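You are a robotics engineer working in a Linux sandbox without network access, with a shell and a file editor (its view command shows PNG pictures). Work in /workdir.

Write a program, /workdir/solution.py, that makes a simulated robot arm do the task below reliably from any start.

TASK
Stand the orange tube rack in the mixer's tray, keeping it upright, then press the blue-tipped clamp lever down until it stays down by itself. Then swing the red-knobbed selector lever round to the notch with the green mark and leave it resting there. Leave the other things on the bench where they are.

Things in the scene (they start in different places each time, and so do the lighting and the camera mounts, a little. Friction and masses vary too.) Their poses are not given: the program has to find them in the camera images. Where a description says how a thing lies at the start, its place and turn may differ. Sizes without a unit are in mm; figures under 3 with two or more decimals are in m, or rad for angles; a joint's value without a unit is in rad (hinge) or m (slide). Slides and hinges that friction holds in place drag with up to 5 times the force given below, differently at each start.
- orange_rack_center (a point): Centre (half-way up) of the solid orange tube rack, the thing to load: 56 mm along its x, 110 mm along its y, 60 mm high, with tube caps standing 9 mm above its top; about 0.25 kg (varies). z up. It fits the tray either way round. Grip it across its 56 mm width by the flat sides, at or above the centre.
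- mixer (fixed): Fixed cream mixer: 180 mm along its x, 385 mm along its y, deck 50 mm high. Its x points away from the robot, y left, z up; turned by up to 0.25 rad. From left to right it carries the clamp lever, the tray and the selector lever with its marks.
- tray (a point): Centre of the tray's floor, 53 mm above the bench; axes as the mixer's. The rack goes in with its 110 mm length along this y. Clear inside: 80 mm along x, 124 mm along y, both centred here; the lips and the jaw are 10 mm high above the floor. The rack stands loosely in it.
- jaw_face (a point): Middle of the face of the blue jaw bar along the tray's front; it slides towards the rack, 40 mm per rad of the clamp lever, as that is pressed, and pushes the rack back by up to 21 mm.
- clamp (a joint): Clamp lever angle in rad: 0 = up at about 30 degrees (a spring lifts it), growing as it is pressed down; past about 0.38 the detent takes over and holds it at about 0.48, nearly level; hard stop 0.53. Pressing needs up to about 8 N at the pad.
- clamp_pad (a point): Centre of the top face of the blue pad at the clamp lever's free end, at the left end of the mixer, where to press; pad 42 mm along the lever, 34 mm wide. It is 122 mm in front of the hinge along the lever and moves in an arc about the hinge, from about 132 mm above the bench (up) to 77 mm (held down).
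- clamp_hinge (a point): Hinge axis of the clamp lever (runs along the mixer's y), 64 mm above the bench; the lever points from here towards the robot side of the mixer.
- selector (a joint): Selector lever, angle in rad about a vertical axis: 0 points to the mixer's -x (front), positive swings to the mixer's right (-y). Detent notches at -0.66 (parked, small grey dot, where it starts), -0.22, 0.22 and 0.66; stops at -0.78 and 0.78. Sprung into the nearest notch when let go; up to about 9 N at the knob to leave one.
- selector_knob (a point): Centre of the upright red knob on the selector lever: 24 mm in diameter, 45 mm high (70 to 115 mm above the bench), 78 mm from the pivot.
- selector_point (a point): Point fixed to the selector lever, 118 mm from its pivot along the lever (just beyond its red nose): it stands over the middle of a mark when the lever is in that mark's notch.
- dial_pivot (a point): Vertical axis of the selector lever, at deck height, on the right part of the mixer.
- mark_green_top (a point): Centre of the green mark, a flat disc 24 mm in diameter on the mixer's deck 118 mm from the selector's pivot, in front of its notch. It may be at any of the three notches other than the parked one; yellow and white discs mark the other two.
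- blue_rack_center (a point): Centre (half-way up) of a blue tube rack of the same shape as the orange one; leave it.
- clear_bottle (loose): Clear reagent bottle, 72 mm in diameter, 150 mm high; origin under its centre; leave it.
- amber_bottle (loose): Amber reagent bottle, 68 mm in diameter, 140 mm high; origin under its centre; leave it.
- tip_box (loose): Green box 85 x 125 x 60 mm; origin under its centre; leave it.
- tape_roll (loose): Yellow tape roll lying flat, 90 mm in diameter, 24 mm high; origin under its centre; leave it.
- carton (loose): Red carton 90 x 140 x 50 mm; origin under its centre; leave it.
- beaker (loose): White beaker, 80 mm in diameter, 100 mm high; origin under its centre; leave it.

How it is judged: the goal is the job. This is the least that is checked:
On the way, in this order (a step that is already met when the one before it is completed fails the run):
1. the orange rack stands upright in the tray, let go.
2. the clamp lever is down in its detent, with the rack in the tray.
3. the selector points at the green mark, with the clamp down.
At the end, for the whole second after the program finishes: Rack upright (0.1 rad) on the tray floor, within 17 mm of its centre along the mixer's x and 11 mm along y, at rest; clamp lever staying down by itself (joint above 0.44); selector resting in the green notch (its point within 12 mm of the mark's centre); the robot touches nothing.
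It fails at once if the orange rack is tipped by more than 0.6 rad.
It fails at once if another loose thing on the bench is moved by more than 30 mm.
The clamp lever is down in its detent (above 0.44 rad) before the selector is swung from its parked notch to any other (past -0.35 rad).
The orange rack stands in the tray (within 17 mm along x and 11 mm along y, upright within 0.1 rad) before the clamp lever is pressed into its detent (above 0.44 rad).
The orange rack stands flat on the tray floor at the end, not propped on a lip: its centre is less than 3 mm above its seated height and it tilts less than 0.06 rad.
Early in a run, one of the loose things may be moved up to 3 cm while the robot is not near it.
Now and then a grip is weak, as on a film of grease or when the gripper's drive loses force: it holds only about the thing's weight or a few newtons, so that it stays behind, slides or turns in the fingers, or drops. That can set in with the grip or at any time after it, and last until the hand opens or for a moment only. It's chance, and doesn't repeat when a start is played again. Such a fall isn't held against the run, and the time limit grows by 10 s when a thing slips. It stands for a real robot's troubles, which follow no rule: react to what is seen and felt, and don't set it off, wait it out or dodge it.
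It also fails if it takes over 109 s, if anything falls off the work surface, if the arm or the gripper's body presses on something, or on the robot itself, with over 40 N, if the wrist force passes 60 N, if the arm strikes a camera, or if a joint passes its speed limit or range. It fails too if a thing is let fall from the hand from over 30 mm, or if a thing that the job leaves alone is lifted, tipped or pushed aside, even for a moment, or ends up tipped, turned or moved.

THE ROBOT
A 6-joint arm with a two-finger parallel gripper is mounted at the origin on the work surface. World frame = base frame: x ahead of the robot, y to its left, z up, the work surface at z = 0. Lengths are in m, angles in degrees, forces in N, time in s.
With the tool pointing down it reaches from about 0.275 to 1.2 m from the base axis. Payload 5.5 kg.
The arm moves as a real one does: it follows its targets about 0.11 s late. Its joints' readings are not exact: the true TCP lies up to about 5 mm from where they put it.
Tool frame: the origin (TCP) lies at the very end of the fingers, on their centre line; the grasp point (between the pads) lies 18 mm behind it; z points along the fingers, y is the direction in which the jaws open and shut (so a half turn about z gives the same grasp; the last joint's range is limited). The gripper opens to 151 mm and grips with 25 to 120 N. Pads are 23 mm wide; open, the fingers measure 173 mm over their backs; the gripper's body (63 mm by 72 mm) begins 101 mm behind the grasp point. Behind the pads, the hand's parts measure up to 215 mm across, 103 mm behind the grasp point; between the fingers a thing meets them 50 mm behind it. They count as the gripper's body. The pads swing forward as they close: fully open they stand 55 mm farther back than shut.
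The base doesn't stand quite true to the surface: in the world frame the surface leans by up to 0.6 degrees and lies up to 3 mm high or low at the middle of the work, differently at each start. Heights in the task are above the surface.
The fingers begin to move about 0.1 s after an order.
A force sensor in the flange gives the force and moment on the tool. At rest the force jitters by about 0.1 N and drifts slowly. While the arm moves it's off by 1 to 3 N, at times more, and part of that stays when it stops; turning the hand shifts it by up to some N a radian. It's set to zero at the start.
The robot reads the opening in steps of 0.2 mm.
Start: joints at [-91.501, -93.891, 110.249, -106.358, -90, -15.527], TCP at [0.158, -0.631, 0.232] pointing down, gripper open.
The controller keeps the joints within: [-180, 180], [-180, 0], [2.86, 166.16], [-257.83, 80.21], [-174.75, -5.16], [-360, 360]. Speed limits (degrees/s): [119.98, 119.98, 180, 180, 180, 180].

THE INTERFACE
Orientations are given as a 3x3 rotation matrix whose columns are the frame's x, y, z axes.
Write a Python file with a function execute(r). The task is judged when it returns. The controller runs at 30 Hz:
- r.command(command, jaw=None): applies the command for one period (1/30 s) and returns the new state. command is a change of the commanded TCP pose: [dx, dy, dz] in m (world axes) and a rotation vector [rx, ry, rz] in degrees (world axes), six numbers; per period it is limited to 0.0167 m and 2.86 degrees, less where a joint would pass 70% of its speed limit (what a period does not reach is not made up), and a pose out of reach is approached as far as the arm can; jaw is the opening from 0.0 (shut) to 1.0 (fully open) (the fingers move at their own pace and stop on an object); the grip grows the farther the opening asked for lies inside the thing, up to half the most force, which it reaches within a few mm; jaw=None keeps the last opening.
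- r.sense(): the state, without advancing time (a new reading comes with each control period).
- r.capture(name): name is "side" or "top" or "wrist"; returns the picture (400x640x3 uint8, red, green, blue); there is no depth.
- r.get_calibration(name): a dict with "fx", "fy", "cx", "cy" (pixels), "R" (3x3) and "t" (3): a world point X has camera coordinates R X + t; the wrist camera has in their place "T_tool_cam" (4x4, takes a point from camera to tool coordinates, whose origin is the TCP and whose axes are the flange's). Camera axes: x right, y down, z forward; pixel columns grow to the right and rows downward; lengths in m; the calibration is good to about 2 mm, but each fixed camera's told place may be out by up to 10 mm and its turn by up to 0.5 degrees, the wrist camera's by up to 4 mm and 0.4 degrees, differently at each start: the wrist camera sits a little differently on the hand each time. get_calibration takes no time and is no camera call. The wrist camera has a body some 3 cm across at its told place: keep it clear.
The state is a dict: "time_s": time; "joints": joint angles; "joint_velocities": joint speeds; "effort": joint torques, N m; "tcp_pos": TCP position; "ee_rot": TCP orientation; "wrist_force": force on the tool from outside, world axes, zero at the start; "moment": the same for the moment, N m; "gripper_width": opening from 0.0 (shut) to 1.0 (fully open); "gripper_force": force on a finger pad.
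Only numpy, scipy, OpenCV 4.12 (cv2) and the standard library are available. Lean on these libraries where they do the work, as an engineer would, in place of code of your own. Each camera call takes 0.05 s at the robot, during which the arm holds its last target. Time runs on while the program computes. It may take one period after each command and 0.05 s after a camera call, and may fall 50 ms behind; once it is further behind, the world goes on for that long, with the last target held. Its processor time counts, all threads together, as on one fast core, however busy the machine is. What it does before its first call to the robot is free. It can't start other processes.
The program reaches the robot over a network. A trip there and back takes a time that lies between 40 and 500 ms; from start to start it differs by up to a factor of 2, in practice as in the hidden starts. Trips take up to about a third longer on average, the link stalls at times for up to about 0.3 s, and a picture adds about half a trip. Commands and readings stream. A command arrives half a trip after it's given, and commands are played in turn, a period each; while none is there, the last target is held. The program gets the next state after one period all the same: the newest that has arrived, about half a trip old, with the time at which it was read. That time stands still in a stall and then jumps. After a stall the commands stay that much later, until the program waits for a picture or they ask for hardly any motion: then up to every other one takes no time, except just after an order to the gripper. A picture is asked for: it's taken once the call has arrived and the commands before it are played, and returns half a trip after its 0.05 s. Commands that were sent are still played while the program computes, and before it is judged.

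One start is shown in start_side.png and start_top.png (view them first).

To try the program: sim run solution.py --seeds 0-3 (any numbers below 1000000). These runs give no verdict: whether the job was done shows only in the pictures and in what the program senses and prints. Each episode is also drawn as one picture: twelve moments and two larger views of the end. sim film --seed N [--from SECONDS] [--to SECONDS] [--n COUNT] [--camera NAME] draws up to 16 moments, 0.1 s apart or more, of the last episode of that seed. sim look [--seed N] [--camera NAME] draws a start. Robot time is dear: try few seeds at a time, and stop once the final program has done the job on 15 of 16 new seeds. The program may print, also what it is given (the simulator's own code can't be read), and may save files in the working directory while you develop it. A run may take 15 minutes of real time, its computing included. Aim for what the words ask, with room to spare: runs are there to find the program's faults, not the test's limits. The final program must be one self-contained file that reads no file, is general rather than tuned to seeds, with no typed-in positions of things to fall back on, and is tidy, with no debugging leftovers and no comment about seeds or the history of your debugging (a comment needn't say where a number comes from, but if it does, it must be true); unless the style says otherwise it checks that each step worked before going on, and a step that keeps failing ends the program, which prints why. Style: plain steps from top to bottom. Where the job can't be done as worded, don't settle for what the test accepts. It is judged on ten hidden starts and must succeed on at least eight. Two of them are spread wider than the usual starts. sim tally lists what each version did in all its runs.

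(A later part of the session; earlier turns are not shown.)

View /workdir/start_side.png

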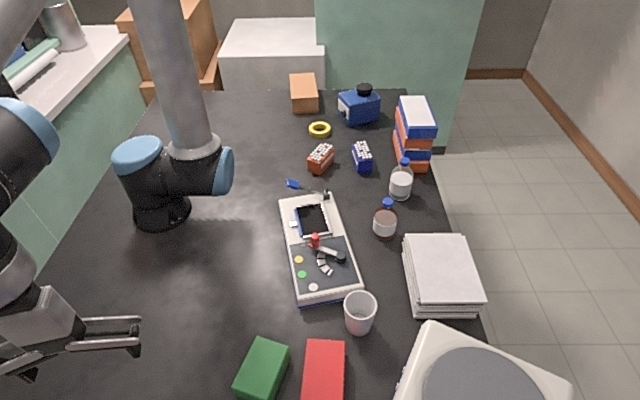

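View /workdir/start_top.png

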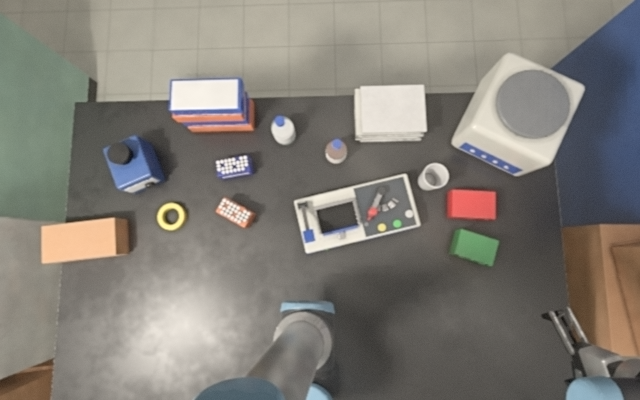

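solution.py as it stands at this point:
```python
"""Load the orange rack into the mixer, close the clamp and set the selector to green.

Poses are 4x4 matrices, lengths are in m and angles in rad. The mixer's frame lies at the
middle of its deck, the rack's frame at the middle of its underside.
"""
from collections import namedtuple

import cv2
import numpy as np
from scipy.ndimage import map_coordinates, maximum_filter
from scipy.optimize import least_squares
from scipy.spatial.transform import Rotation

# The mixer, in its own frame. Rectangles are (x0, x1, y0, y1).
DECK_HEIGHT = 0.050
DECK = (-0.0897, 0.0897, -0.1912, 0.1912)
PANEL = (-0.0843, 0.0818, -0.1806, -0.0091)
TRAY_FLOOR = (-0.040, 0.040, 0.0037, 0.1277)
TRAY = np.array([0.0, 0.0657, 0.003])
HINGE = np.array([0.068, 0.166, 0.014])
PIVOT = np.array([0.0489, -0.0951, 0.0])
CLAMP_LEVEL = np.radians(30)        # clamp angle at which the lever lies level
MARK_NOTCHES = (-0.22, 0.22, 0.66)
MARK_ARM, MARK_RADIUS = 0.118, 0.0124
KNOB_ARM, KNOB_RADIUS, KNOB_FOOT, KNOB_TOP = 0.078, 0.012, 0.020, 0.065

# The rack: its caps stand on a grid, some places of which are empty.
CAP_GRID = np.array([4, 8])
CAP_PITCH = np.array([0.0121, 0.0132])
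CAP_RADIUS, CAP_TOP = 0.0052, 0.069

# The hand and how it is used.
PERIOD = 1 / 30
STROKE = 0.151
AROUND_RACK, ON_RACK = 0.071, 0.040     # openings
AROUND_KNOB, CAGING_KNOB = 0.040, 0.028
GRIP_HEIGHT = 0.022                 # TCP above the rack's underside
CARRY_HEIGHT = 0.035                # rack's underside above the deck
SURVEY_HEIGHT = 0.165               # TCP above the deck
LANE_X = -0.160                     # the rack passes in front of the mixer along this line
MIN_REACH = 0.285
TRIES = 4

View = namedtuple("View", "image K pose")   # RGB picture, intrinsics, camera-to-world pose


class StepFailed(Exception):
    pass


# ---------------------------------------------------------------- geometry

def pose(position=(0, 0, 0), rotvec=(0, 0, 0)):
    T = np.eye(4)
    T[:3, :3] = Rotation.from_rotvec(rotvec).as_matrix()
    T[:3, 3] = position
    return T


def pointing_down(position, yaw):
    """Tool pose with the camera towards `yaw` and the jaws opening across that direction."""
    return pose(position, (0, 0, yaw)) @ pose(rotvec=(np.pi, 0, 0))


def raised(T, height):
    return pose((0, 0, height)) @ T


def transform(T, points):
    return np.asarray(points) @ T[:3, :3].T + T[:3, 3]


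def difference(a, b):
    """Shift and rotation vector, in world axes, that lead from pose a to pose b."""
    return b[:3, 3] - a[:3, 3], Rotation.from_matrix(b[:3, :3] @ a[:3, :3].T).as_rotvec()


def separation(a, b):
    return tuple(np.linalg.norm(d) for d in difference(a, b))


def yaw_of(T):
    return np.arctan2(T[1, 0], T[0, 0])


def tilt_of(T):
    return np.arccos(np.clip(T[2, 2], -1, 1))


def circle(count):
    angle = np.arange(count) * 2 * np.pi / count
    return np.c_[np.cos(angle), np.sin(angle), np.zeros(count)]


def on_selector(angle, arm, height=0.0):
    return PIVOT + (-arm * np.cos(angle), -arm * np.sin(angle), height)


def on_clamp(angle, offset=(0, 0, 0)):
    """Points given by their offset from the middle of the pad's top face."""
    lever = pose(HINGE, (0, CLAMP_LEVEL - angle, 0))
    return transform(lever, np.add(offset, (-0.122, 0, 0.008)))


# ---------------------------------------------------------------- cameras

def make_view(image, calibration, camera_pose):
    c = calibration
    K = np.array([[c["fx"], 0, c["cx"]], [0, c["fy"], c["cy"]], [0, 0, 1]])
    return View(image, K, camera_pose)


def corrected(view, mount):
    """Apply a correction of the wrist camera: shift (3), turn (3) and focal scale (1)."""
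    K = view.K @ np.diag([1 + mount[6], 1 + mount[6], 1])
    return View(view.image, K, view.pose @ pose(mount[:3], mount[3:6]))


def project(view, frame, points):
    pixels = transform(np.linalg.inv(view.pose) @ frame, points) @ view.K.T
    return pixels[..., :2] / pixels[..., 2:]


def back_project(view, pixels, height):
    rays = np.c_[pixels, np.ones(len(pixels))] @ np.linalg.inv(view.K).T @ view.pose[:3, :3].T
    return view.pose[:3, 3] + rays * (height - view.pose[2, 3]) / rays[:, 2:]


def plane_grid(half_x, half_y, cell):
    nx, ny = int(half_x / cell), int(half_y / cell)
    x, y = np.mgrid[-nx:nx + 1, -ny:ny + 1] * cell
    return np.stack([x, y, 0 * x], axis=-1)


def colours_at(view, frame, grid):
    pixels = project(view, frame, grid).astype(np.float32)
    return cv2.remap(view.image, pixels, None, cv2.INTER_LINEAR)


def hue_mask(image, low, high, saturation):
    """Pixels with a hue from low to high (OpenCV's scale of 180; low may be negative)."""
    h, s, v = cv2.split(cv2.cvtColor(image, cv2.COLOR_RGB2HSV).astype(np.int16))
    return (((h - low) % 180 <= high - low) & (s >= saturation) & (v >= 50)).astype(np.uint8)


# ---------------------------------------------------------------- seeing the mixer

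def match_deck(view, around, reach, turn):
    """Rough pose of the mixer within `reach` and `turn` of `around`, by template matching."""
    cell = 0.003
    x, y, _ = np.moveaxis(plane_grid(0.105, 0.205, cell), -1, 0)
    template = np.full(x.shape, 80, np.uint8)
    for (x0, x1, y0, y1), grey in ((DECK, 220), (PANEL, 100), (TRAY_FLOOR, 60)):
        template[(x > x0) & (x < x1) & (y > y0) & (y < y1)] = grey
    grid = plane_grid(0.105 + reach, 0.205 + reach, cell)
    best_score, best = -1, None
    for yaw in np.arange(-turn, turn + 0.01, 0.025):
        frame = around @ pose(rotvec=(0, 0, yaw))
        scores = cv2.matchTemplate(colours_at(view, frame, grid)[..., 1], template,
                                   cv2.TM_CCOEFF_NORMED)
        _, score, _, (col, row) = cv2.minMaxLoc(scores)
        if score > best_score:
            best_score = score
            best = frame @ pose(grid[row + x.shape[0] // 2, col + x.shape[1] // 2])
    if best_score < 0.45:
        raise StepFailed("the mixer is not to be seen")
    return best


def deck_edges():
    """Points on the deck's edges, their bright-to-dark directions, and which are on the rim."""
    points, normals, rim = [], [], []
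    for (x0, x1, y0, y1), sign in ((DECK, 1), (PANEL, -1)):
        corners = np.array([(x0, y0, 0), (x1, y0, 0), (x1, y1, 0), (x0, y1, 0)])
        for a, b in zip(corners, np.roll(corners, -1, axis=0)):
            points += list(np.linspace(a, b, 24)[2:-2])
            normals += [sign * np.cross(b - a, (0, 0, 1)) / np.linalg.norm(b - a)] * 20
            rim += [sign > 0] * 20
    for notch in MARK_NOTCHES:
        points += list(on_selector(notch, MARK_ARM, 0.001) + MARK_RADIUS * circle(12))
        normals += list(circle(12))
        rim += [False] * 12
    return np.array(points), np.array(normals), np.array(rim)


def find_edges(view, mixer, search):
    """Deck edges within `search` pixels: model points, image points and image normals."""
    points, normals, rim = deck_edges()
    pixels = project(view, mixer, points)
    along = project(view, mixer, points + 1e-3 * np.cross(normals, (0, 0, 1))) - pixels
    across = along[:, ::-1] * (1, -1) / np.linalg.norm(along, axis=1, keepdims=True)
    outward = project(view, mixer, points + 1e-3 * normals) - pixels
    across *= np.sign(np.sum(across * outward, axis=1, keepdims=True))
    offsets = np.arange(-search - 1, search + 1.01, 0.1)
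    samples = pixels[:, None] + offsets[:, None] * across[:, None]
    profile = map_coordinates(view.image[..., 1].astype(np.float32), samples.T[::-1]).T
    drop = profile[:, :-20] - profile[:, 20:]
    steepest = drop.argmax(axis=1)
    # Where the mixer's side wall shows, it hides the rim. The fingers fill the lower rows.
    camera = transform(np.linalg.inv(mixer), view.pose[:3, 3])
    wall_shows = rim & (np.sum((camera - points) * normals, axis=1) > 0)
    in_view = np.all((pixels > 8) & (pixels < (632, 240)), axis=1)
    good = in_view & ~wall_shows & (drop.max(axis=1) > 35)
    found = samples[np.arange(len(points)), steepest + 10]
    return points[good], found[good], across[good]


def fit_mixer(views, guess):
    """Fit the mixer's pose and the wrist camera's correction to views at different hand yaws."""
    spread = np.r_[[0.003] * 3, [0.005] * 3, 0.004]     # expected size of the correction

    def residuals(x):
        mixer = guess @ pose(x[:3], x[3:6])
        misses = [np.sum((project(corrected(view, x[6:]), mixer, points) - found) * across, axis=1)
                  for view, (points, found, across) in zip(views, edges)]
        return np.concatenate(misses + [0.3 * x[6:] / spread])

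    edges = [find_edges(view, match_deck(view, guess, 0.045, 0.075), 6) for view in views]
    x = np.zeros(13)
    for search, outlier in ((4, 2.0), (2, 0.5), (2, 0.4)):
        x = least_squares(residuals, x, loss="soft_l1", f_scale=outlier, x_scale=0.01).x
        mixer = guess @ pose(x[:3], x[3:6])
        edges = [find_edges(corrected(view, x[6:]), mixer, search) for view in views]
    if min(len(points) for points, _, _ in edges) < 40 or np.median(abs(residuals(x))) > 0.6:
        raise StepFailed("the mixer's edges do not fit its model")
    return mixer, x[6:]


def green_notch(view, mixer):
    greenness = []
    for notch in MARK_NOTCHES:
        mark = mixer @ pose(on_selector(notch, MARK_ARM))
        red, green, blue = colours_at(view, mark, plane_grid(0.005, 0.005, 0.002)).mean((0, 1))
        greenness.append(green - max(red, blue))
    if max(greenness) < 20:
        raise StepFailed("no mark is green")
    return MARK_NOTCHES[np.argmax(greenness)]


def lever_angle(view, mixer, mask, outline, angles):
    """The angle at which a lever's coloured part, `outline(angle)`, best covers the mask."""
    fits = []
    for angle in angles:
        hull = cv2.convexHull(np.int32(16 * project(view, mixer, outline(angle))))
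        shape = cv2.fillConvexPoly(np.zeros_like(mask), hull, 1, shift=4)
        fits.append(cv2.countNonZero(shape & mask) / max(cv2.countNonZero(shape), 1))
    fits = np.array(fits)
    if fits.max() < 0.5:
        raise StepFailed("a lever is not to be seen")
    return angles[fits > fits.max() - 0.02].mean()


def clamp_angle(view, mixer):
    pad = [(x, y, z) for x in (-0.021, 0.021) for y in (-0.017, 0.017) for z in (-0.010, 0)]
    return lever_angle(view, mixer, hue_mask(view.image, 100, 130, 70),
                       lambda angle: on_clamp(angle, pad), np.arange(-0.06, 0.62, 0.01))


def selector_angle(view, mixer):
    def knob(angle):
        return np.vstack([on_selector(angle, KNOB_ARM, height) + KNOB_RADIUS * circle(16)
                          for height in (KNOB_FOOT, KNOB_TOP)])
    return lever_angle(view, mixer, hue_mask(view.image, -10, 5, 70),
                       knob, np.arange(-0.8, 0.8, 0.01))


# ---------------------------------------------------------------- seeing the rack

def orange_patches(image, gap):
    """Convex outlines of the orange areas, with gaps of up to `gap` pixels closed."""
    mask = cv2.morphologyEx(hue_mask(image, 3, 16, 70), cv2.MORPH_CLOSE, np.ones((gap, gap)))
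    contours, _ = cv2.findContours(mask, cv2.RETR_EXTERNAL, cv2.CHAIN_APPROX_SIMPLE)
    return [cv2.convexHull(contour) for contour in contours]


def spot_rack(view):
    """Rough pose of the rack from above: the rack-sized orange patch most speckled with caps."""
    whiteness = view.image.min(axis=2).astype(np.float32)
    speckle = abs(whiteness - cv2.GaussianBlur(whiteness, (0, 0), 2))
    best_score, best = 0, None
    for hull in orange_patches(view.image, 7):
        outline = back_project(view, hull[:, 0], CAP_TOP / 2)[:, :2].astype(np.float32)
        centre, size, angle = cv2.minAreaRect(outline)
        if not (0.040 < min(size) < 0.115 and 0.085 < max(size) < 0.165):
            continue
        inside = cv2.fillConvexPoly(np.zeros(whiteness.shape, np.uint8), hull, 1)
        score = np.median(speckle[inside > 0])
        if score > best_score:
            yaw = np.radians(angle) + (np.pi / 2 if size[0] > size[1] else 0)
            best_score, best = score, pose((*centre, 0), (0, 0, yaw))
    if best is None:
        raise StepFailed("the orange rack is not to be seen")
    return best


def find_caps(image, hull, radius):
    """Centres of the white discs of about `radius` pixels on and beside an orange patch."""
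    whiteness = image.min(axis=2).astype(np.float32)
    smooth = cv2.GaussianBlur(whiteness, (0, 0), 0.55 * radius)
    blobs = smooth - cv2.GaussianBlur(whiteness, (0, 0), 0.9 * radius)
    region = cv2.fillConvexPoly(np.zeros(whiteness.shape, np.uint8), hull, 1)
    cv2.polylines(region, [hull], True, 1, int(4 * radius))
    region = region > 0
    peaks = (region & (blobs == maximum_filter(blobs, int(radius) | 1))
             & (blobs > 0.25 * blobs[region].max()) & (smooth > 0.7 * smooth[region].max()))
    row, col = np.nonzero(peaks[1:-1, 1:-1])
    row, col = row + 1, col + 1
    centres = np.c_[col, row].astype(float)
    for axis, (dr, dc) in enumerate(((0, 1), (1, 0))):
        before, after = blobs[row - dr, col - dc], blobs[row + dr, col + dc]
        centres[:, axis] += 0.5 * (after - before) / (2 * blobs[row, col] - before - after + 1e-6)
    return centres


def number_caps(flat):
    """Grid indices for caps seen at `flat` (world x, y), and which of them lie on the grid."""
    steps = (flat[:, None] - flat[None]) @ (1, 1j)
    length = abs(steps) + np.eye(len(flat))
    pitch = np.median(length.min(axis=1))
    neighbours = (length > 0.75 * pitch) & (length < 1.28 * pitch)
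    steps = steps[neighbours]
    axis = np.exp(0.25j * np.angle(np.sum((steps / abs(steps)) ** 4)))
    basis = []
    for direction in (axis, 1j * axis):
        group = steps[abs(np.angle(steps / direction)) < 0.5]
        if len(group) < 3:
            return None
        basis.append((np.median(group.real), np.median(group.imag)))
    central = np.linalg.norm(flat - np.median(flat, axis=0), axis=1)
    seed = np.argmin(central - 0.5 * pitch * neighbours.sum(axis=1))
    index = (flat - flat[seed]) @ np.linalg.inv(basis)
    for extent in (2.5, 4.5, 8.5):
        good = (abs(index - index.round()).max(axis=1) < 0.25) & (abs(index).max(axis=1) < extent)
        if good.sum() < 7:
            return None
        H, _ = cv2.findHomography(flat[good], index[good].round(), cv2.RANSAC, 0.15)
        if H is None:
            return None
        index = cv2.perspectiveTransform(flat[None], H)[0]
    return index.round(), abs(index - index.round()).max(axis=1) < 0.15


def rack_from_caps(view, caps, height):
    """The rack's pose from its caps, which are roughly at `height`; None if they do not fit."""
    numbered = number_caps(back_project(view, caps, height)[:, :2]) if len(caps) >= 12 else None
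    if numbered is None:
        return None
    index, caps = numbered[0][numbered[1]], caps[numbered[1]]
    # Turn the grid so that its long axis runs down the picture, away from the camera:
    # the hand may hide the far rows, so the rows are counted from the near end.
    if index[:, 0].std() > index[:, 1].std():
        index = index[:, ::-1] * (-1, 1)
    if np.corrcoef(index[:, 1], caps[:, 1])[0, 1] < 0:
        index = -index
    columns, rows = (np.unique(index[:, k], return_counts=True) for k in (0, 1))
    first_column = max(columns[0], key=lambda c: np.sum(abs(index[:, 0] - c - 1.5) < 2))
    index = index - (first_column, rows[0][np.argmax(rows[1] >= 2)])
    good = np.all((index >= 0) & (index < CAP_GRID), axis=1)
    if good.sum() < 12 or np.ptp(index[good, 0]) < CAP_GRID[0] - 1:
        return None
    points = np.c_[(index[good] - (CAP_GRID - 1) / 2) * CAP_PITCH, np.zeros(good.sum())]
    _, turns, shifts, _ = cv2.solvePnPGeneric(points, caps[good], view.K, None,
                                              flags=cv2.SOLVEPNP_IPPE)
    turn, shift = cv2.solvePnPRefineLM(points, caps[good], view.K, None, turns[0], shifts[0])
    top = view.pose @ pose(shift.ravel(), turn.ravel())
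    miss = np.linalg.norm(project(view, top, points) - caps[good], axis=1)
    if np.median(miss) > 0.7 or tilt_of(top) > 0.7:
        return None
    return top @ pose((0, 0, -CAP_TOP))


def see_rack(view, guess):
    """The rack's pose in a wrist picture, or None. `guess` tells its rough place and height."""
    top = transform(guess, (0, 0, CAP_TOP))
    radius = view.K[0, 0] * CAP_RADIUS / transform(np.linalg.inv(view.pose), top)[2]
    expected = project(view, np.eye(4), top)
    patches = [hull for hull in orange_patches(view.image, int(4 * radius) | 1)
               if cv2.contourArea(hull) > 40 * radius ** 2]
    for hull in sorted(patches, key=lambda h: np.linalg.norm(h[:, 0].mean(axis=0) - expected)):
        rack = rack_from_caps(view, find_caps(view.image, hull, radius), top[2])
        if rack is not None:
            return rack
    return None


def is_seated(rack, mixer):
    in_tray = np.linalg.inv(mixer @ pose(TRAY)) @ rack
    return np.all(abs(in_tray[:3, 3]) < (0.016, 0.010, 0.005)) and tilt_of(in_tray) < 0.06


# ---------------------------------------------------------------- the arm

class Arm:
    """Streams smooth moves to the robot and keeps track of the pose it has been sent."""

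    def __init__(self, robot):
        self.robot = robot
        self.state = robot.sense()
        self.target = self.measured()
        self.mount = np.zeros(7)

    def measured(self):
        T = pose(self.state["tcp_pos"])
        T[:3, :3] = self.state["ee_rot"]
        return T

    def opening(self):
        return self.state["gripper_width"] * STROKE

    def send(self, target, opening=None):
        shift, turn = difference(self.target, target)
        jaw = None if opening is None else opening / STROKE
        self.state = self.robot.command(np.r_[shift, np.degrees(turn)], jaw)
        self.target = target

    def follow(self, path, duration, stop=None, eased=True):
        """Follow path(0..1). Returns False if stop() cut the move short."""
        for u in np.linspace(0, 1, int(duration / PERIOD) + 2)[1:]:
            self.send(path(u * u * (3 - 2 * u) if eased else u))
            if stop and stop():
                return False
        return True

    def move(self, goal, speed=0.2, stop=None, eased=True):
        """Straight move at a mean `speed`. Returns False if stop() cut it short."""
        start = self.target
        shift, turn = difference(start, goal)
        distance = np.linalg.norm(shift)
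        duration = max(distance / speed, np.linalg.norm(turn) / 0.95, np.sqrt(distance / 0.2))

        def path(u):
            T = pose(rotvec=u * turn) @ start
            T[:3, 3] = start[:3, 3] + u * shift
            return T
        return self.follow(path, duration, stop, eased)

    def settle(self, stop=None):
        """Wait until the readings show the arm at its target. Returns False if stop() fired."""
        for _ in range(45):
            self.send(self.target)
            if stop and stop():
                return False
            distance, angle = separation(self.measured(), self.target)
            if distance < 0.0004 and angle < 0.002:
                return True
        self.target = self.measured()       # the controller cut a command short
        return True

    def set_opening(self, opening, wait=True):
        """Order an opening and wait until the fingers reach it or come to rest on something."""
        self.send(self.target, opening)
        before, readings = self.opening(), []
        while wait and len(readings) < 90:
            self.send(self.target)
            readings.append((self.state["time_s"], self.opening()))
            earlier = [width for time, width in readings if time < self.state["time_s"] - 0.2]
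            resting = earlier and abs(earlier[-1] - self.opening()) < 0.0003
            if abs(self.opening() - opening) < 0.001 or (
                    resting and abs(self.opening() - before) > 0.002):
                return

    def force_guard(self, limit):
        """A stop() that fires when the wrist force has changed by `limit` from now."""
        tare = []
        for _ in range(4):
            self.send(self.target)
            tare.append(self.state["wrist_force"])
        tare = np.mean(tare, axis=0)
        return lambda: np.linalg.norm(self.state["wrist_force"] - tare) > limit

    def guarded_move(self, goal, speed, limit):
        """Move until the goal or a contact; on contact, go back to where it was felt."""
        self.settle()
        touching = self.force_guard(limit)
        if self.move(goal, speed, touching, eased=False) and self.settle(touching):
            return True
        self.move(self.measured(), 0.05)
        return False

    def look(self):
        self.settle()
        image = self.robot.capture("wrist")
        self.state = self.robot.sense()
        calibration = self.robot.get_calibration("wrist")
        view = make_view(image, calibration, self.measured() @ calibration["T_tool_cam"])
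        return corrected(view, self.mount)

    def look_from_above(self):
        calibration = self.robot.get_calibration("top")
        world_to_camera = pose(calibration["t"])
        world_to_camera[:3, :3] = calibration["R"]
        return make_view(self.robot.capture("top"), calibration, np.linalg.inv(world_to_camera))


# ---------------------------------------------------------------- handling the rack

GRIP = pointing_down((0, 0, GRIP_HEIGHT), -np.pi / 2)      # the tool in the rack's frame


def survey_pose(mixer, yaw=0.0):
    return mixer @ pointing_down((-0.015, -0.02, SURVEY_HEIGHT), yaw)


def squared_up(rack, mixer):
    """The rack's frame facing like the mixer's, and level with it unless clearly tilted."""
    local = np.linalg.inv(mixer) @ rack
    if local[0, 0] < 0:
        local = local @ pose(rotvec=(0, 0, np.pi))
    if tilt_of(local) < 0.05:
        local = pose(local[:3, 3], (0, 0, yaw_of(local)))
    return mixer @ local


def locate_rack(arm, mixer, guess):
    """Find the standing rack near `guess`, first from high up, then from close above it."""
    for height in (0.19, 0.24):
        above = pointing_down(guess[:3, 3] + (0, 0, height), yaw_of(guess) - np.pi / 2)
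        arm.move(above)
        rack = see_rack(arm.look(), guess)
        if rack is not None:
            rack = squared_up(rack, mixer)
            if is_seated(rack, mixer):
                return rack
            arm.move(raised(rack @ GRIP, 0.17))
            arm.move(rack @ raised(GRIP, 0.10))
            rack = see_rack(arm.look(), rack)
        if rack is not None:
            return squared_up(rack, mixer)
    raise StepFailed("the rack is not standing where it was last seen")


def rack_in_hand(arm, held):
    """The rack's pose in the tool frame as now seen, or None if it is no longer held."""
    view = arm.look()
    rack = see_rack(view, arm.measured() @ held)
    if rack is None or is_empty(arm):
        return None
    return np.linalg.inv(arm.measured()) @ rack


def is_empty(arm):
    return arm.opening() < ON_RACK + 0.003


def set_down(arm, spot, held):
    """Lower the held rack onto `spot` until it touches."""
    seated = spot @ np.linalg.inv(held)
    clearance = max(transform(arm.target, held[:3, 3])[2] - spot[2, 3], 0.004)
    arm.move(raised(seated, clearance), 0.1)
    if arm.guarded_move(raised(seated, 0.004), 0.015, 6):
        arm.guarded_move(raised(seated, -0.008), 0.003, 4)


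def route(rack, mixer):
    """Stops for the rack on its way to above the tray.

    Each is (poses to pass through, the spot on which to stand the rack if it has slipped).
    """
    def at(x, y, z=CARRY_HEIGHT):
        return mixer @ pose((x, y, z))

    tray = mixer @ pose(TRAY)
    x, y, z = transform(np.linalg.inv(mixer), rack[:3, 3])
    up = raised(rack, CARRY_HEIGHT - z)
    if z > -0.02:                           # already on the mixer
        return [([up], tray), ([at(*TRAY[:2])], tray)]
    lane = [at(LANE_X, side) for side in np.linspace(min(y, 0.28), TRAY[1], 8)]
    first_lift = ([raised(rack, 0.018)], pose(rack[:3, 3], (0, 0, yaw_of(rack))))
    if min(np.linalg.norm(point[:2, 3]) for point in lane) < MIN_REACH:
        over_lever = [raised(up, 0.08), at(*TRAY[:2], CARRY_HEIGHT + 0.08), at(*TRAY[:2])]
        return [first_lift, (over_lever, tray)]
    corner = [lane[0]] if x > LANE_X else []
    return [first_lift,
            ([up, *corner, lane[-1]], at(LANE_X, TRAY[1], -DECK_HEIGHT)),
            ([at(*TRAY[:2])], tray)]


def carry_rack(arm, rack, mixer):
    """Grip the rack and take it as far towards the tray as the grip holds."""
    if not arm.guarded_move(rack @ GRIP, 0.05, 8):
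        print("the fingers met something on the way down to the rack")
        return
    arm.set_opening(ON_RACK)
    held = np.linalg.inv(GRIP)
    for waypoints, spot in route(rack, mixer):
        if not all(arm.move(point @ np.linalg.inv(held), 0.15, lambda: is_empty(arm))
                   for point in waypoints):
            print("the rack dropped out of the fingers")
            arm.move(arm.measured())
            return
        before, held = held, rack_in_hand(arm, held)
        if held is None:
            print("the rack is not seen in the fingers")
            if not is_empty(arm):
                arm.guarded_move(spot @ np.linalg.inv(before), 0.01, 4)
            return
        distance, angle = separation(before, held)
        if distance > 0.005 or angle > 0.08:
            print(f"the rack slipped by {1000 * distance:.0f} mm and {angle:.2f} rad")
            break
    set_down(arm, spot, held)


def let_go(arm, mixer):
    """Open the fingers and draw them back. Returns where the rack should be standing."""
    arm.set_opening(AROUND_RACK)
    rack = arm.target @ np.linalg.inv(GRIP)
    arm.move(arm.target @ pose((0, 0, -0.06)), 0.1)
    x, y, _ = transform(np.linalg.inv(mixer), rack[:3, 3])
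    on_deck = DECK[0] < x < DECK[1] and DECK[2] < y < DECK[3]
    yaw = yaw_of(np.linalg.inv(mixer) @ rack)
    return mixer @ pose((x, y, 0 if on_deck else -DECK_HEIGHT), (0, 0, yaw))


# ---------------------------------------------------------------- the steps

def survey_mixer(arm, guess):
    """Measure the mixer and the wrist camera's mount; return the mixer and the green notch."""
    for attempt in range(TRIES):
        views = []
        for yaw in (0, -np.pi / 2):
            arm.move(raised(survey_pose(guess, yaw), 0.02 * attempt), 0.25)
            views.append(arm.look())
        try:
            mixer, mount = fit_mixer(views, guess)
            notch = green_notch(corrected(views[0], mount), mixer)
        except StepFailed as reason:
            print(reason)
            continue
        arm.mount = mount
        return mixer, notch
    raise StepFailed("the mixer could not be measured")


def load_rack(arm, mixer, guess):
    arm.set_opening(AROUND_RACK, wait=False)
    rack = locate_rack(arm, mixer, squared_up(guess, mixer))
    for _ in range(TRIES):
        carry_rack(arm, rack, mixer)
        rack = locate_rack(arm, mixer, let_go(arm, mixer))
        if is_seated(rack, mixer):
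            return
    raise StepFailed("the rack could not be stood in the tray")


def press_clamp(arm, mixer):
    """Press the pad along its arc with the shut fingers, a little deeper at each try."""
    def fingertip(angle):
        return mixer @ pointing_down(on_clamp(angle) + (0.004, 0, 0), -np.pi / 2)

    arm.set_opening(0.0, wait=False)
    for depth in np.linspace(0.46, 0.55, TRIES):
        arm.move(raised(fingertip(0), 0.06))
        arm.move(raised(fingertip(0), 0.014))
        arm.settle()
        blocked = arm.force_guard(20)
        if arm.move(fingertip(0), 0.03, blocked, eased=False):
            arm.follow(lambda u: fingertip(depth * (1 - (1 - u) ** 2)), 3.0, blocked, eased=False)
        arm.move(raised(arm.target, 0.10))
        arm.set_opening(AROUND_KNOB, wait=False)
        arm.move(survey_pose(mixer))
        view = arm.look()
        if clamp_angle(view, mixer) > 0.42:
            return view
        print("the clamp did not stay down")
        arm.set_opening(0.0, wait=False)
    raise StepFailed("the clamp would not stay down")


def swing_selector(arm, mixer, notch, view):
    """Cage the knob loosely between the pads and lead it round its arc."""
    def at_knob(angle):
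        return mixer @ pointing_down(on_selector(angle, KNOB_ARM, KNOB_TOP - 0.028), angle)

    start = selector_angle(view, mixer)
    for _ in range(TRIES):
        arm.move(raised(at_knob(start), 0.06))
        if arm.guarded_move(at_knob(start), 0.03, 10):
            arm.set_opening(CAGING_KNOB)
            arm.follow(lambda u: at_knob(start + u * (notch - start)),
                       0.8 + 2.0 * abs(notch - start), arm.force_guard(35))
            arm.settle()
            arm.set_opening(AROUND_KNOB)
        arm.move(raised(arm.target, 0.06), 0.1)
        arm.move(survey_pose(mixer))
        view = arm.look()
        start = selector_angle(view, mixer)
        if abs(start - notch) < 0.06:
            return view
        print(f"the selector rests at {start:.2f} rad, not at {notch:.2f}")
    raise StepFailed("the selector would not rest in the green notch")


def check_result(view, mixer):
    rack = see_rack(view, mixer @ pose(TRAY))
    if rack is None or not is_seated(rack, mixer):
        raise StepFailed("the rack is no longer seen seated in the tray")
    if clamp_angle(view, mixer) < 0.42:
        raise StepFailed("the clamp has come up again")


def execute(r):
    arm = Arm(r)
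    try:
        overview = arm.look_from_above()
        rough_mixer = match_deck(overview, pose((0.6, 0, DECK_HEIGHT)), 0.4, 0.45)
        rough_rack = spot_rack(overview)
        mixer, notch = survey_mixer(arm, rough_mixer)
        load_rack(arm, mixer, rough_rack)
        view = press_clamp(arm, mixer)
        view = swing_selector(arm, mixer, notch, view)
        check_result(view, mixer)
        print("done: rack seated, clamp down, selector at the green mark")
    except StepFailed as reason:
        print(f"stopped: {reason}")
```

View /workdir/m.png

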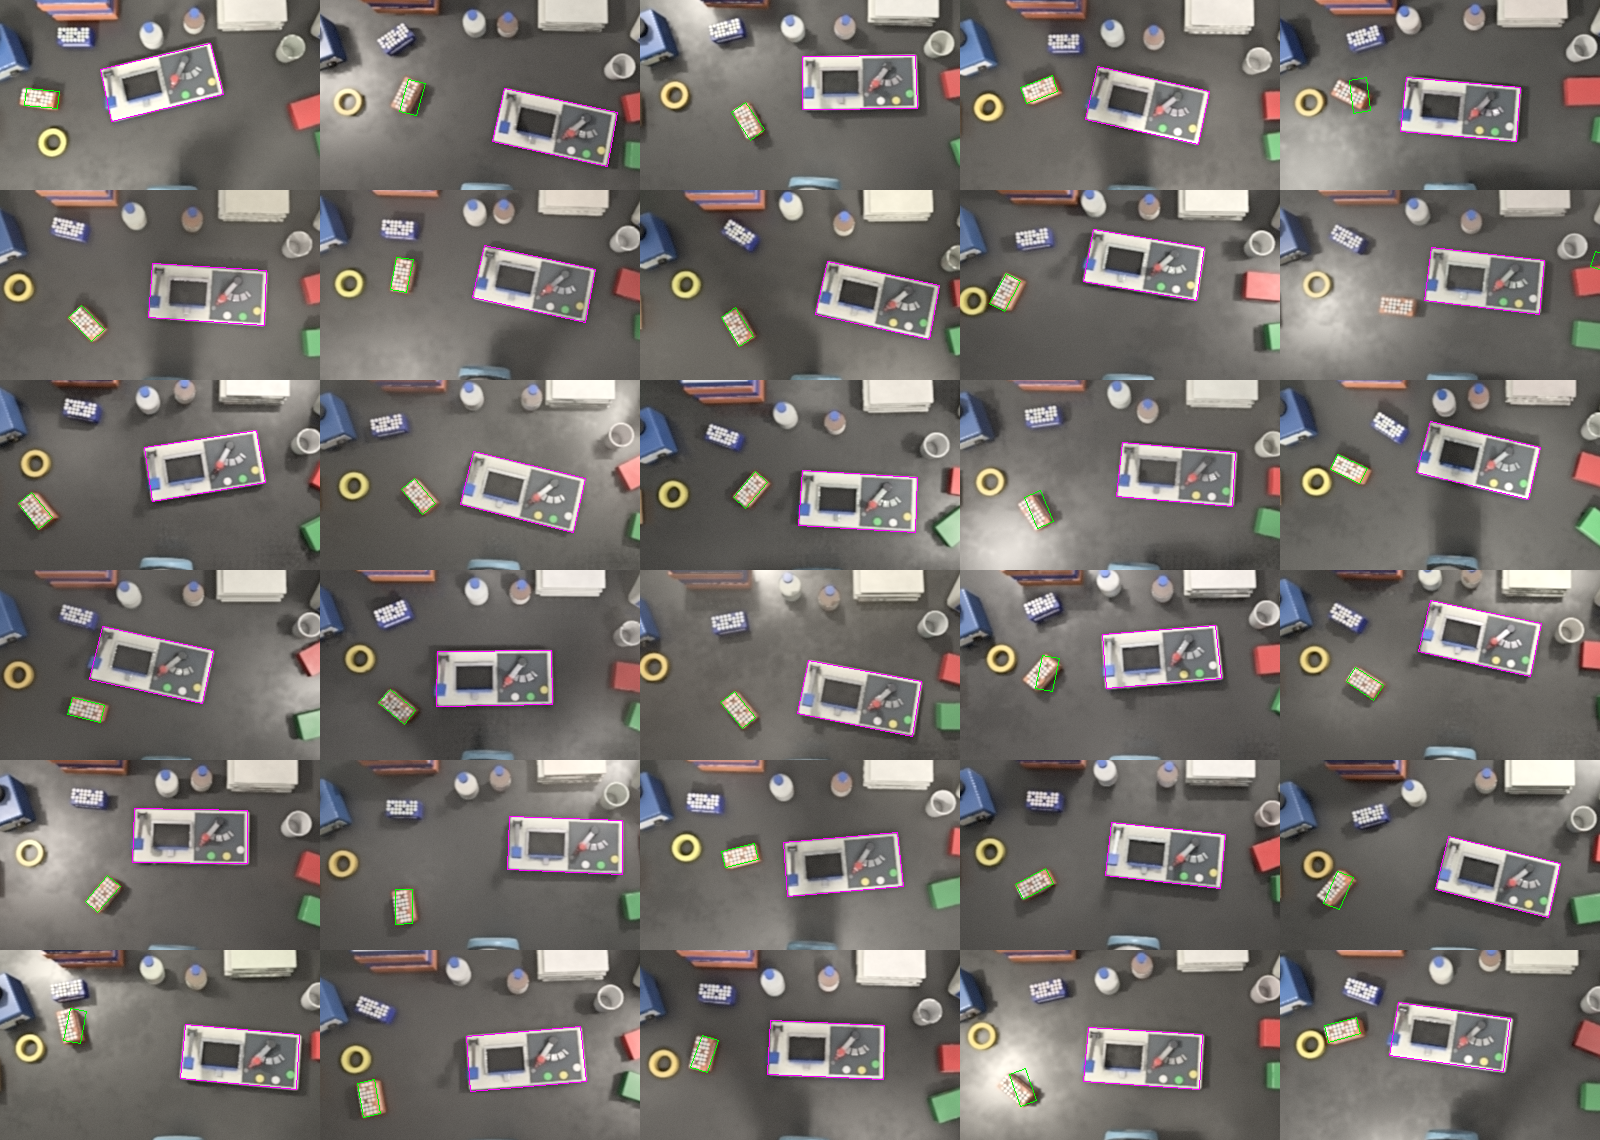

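```bash
cd /workdir; python3 - <<'E'
import re
s=open('solution.py').read()
a=s.index('def orange_patches'); b=s.index('def number_caps')
s=s[:a]+'''def cap_response(image, radius):
    """High at the middle of white discs of about `radius` pixels, but not along edges."""
    white = cv2.GaussianBlur(image.min(axis=2).astype(np.float32), (0, 0), 0.55 * radius)
    xx, yy, xy = (cv2.Sobel(white, cv2.CV_32F, dx, dy) for dx, dy in ((2, 0), (0, 2), (1, 1)))
    return np.maximum(-(xx + yy) / 2 - np.hypot((xx - yy) / 2, xy), 0)


def orange_field(image, radius):
    """High where white caps of about `radius` pixels crowd together on an orange ground."""
    red, green, blue = cv2.split(image.astype(np.float32))
    orange = np.minimum(red - green, 2 * (green - blue))
    orange = np.clip(cv2.GaussianBlur(orange, (0, 0), 3 * radius), 0, 8)
    return cv2.GaussianBlur(cap_response(image, radius) * orange, (0, 0), 4 * radius)


def spot_rack(view):
    """Rough pose of the orange rack in the overhead picture."""
    cell = 0.002
    grid = plane_grid(0.35, 0.7, cell) + (0.55, 0, CAP_TOP)
    field = orange_field(colours_at(view, np.eye(4), grid), CAP_RADIUS / cell)
    _, labels = cv2.connectedComponents(np.uint8(field > 0.5 * field.max()))
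    patch = grid[labels == labels.flat[field.argmax()]][:, :2]
    _, axes = np.linalg.eigh(np.cov(patch.T))
    return pose((*patch.mean(axis=0), 0), (0, 0, np.arctan2(axes[1, 0], axes[0, 0])))


def find_caps(image, radius):
    """Centres of the orange rack's caps, which are about `radius` pixels large."""
    field = orange_field(image, radius)
    _, labels = cv2.connectedComponents(np.uint8(field > 0.4 * field.max()))
    region = cv2.dilate(np.uint8(labels == labels.flat[field.argmax()]),
                        np.ones((int(4 * radius),) * 2)) > 0
    response = cap_response(image, radius) * region
    peaks = (response == maximum_filter(response, int(2 * radius) | 1))
    centres = np.argwhere(peaks & (response > 0.25 * response.max()))[:, ::-1].astype(float)
    # Move each centre to the middle of its disc's brightest part, which leaves out its side.
    white = image.min(axis=2).astype(np.float32)
    window = plane_grid(1.15, 1.15, 0.1)[..., :2].reshape(-1, 2) * radius
    window = window[np.linalg.norm(window, axis=1) < 1.15 * radius]
    for _ in range(6):
        values = map_coordinates(white, (centres[:, None] + window).T[::-1], order=1).T
        level = np.percentile(values, 70, axis=1, keepdims=True) + 1e-6
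        weight = np.clip(values / level - 0.8, 1e-6, 0.12)
        centres += weight @ window / weight.sum(axis=1, keepdims=True)
    return centres


'''+s[b:]
a=s.index('    expected = project(view, np.eye(4), top)'); b=s.index('def is_seated')
s=s[:a]+'''    return rack_from_caps(view, find_caps(view.image, radius), top[2])


'''+s[b:]
open('solution.py','w').write(s)
E
cat >> t1.py <<'E'
from scipy.optimize import minimize
import solution as S
vs=[corrected(V(L[i]),mo) for i in (3,4,5,8,9,10)]
def sh(v,p):
    S.HINGE[:2]=p[:2]/1e3
    pad=[(x,y,z) for x in (-.021,.021) for y in (-.017,.017) for z in (-p[3]/1e3,0)]
    return cv2.convexHull(np.int32(16*project(v,m,on_clamp(p[2]/100,pad))))
def f(p):
    t=0
    for v in vs:
        k=hue_mask(v.image,100,130,70);s=cv2.fillConvexPoly(np.zeros_like(k),sh(v,p),1,shift=4);d=cv2.dilate(s,np.ones((9,9)));t+=(s&k).sum()/(s|(k&d)).sum()
    return -t/len(vs)
R=minimize(f,[66,166,0,8],method='Nelder-Mead',options=dict(initial_simplex=np.array([66,166,0,8])+np.vstack([np.zeros(4),3*np.eye(4)])));print(R.x,R.fun)
o=[]
for v in vs:
    h=sh(v,R.x);c=(h[:,0].mean(0)/16).astype(int);im=cv2.resize(v.image,None,fx=4,fy=4);cv2.polylines(im,[h//4+2],True,(255,255,0));im=np.pad(im,((200,200),(200,200),(0,0)));o.append(im[c[1]*4:c[1]*4+400,c[0]*4:c[0]*4+400,::-1])
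cv2.imwrite('m2.png',np.vstack([np.hstack(o[:3]),np.hstack(o[3:])]))
E
python3 t1.py | tail -27
```

View /workdir/m.png

View /workdir/m2.png

```text
31 [ 0.575 -0.005] -0.15 [0.595 0.362] 0.436 0.33
(3, 10) [ 517.434 -227.874   50.472] [  -8.002    1.875 -243.77 ] [-1.14  -3.833 -1.101 -1.697  2.151  1.127  1.497] 0.13209281900000036
0.22 0.11500000000000003 -0.67 0.03287570200000012
   (array([535.629, 237.891,   0.888]), array([ 0.025, -0.004,  1.   ]), np.float64(-0.28328630348906925)) 0.09656123999999977
   (array([535.572, 237.885,   1.819]), array([ 0.019, -0.006,  1.   ]), np.float64(-0.28345767152261075)) 0.10615157600000025
   (array([535.922, 237.907,   1.378]), array([ 0.016, -0.005,  1.   ]), np.float64(-0.2841728285386901)) 0.09992491399999892
(3, 4) [ 516.598 -228.257   52.57 ] [  -8.625    3.057 -243.882] [-1.688 -2.104 -0.725 -0.929  4.34   1.842 -2.628] 0.12459886599999948
0.22 0.12000000000000002 -0.675 0.026270256000000103
   (array([534.807, 238.437,   2.429]), array([ 0.026, -0.003,  1.   ]), np.float64(-0.283352573916802)) 0.10448562899999914
   (array([534.802, 238.67 ,   3.094]), array([ 0.02 , -0.004,  1.   ]), np.float64(-0.28346048475278185)) 0.10410591499999988
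   (array([535.124, 238.594,   2.76 ]), array([ 0.018, -0.004,  1.   ]), np.float64(-0.2841763398770641)) 0.11740761000000077
(9, 4) [ 516.507 -228.058   51.174] [  -7.908    5.534 -243.948] [ 0.676 -1.923 -0.675  0.511 -1.426 -0.694 -1.193] 0.17037432800000119
0.22 0.12500000000000006 -0.67 0.028615456000000705
   (array([535.131, 238.369,   1.874]), array([ 0.02 , -0.005,  1.   ]), np.float64(-0.2829177826506625)) 0.09123341099999926
   (array([534.659, 238.395,   2.63 ]), array([ 0.014, -0.006,  1.   ]), np.float64(-0.2830662169735488)) 0.09211936899999884
   (array([535.162, 238.398,   2.262]), array([ 0.012, -0.006,  1.   ]), np.float64(-0.28378572950751324)) 0.09307211399999993
(3, 4, 10) [ 516.519 -228.152   51.595] [ -13.559    8.504 -254.072] [-2.078 -5.378 -1.293 -6.418  3.055 12.9   -0.613] 0.17204784900000014
0.22 0.12000000000000002 -0.67 0.025024842999998853
   (array([535.561, 237.977,   1.683]), array([ 0.031, -0.006,  0.999]), np.float64(-0.2940475661894375)) 0.09124357399999994
   (array([536.021, 237.905,   2.483]), array([ 0.025, -0.007,  1.   ]), np.float64(-0.29416944047598853)) 0.09563662500000092
   (array([536.166, 237.944,   2.095]), array([ 0.023, -0.007,  1.   ]), np.float64(-0.2948917299040953)) 0.0918957650000003
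(3, 4, 8, 9, 10) [ 516.897 -227.983   52.195] [  -7.486    5.349 -249.488] [ 0.22  -3.222 -0.992 -2.061 -1.77   6.22  -3.242] 0.25905549299999997
0.22 0.12000000000000002 -0.6649999999999999 0.025449324000000217
   (array([535.671, 238.036,   2.638]), array([ 0.023, -0.006,  1.   ]), np.float64(-0.28956822185861397)) 0.08805304399999869
   (array([535.429, 238.019,   3.27 ]), array([ 0.017, -0.007,  1.   ]), np.float64(-0.28967053100669515)) 0.09116827500000113
   (array([535.83 , 238.039,   2.949]), array([ 0.015, -0.007,  1.   ]), np.float64(-0.2904044061184386)) 0.09165182099999925
[ 63.248 165.943   2.867  -1.762] -0.9166204020617426
```

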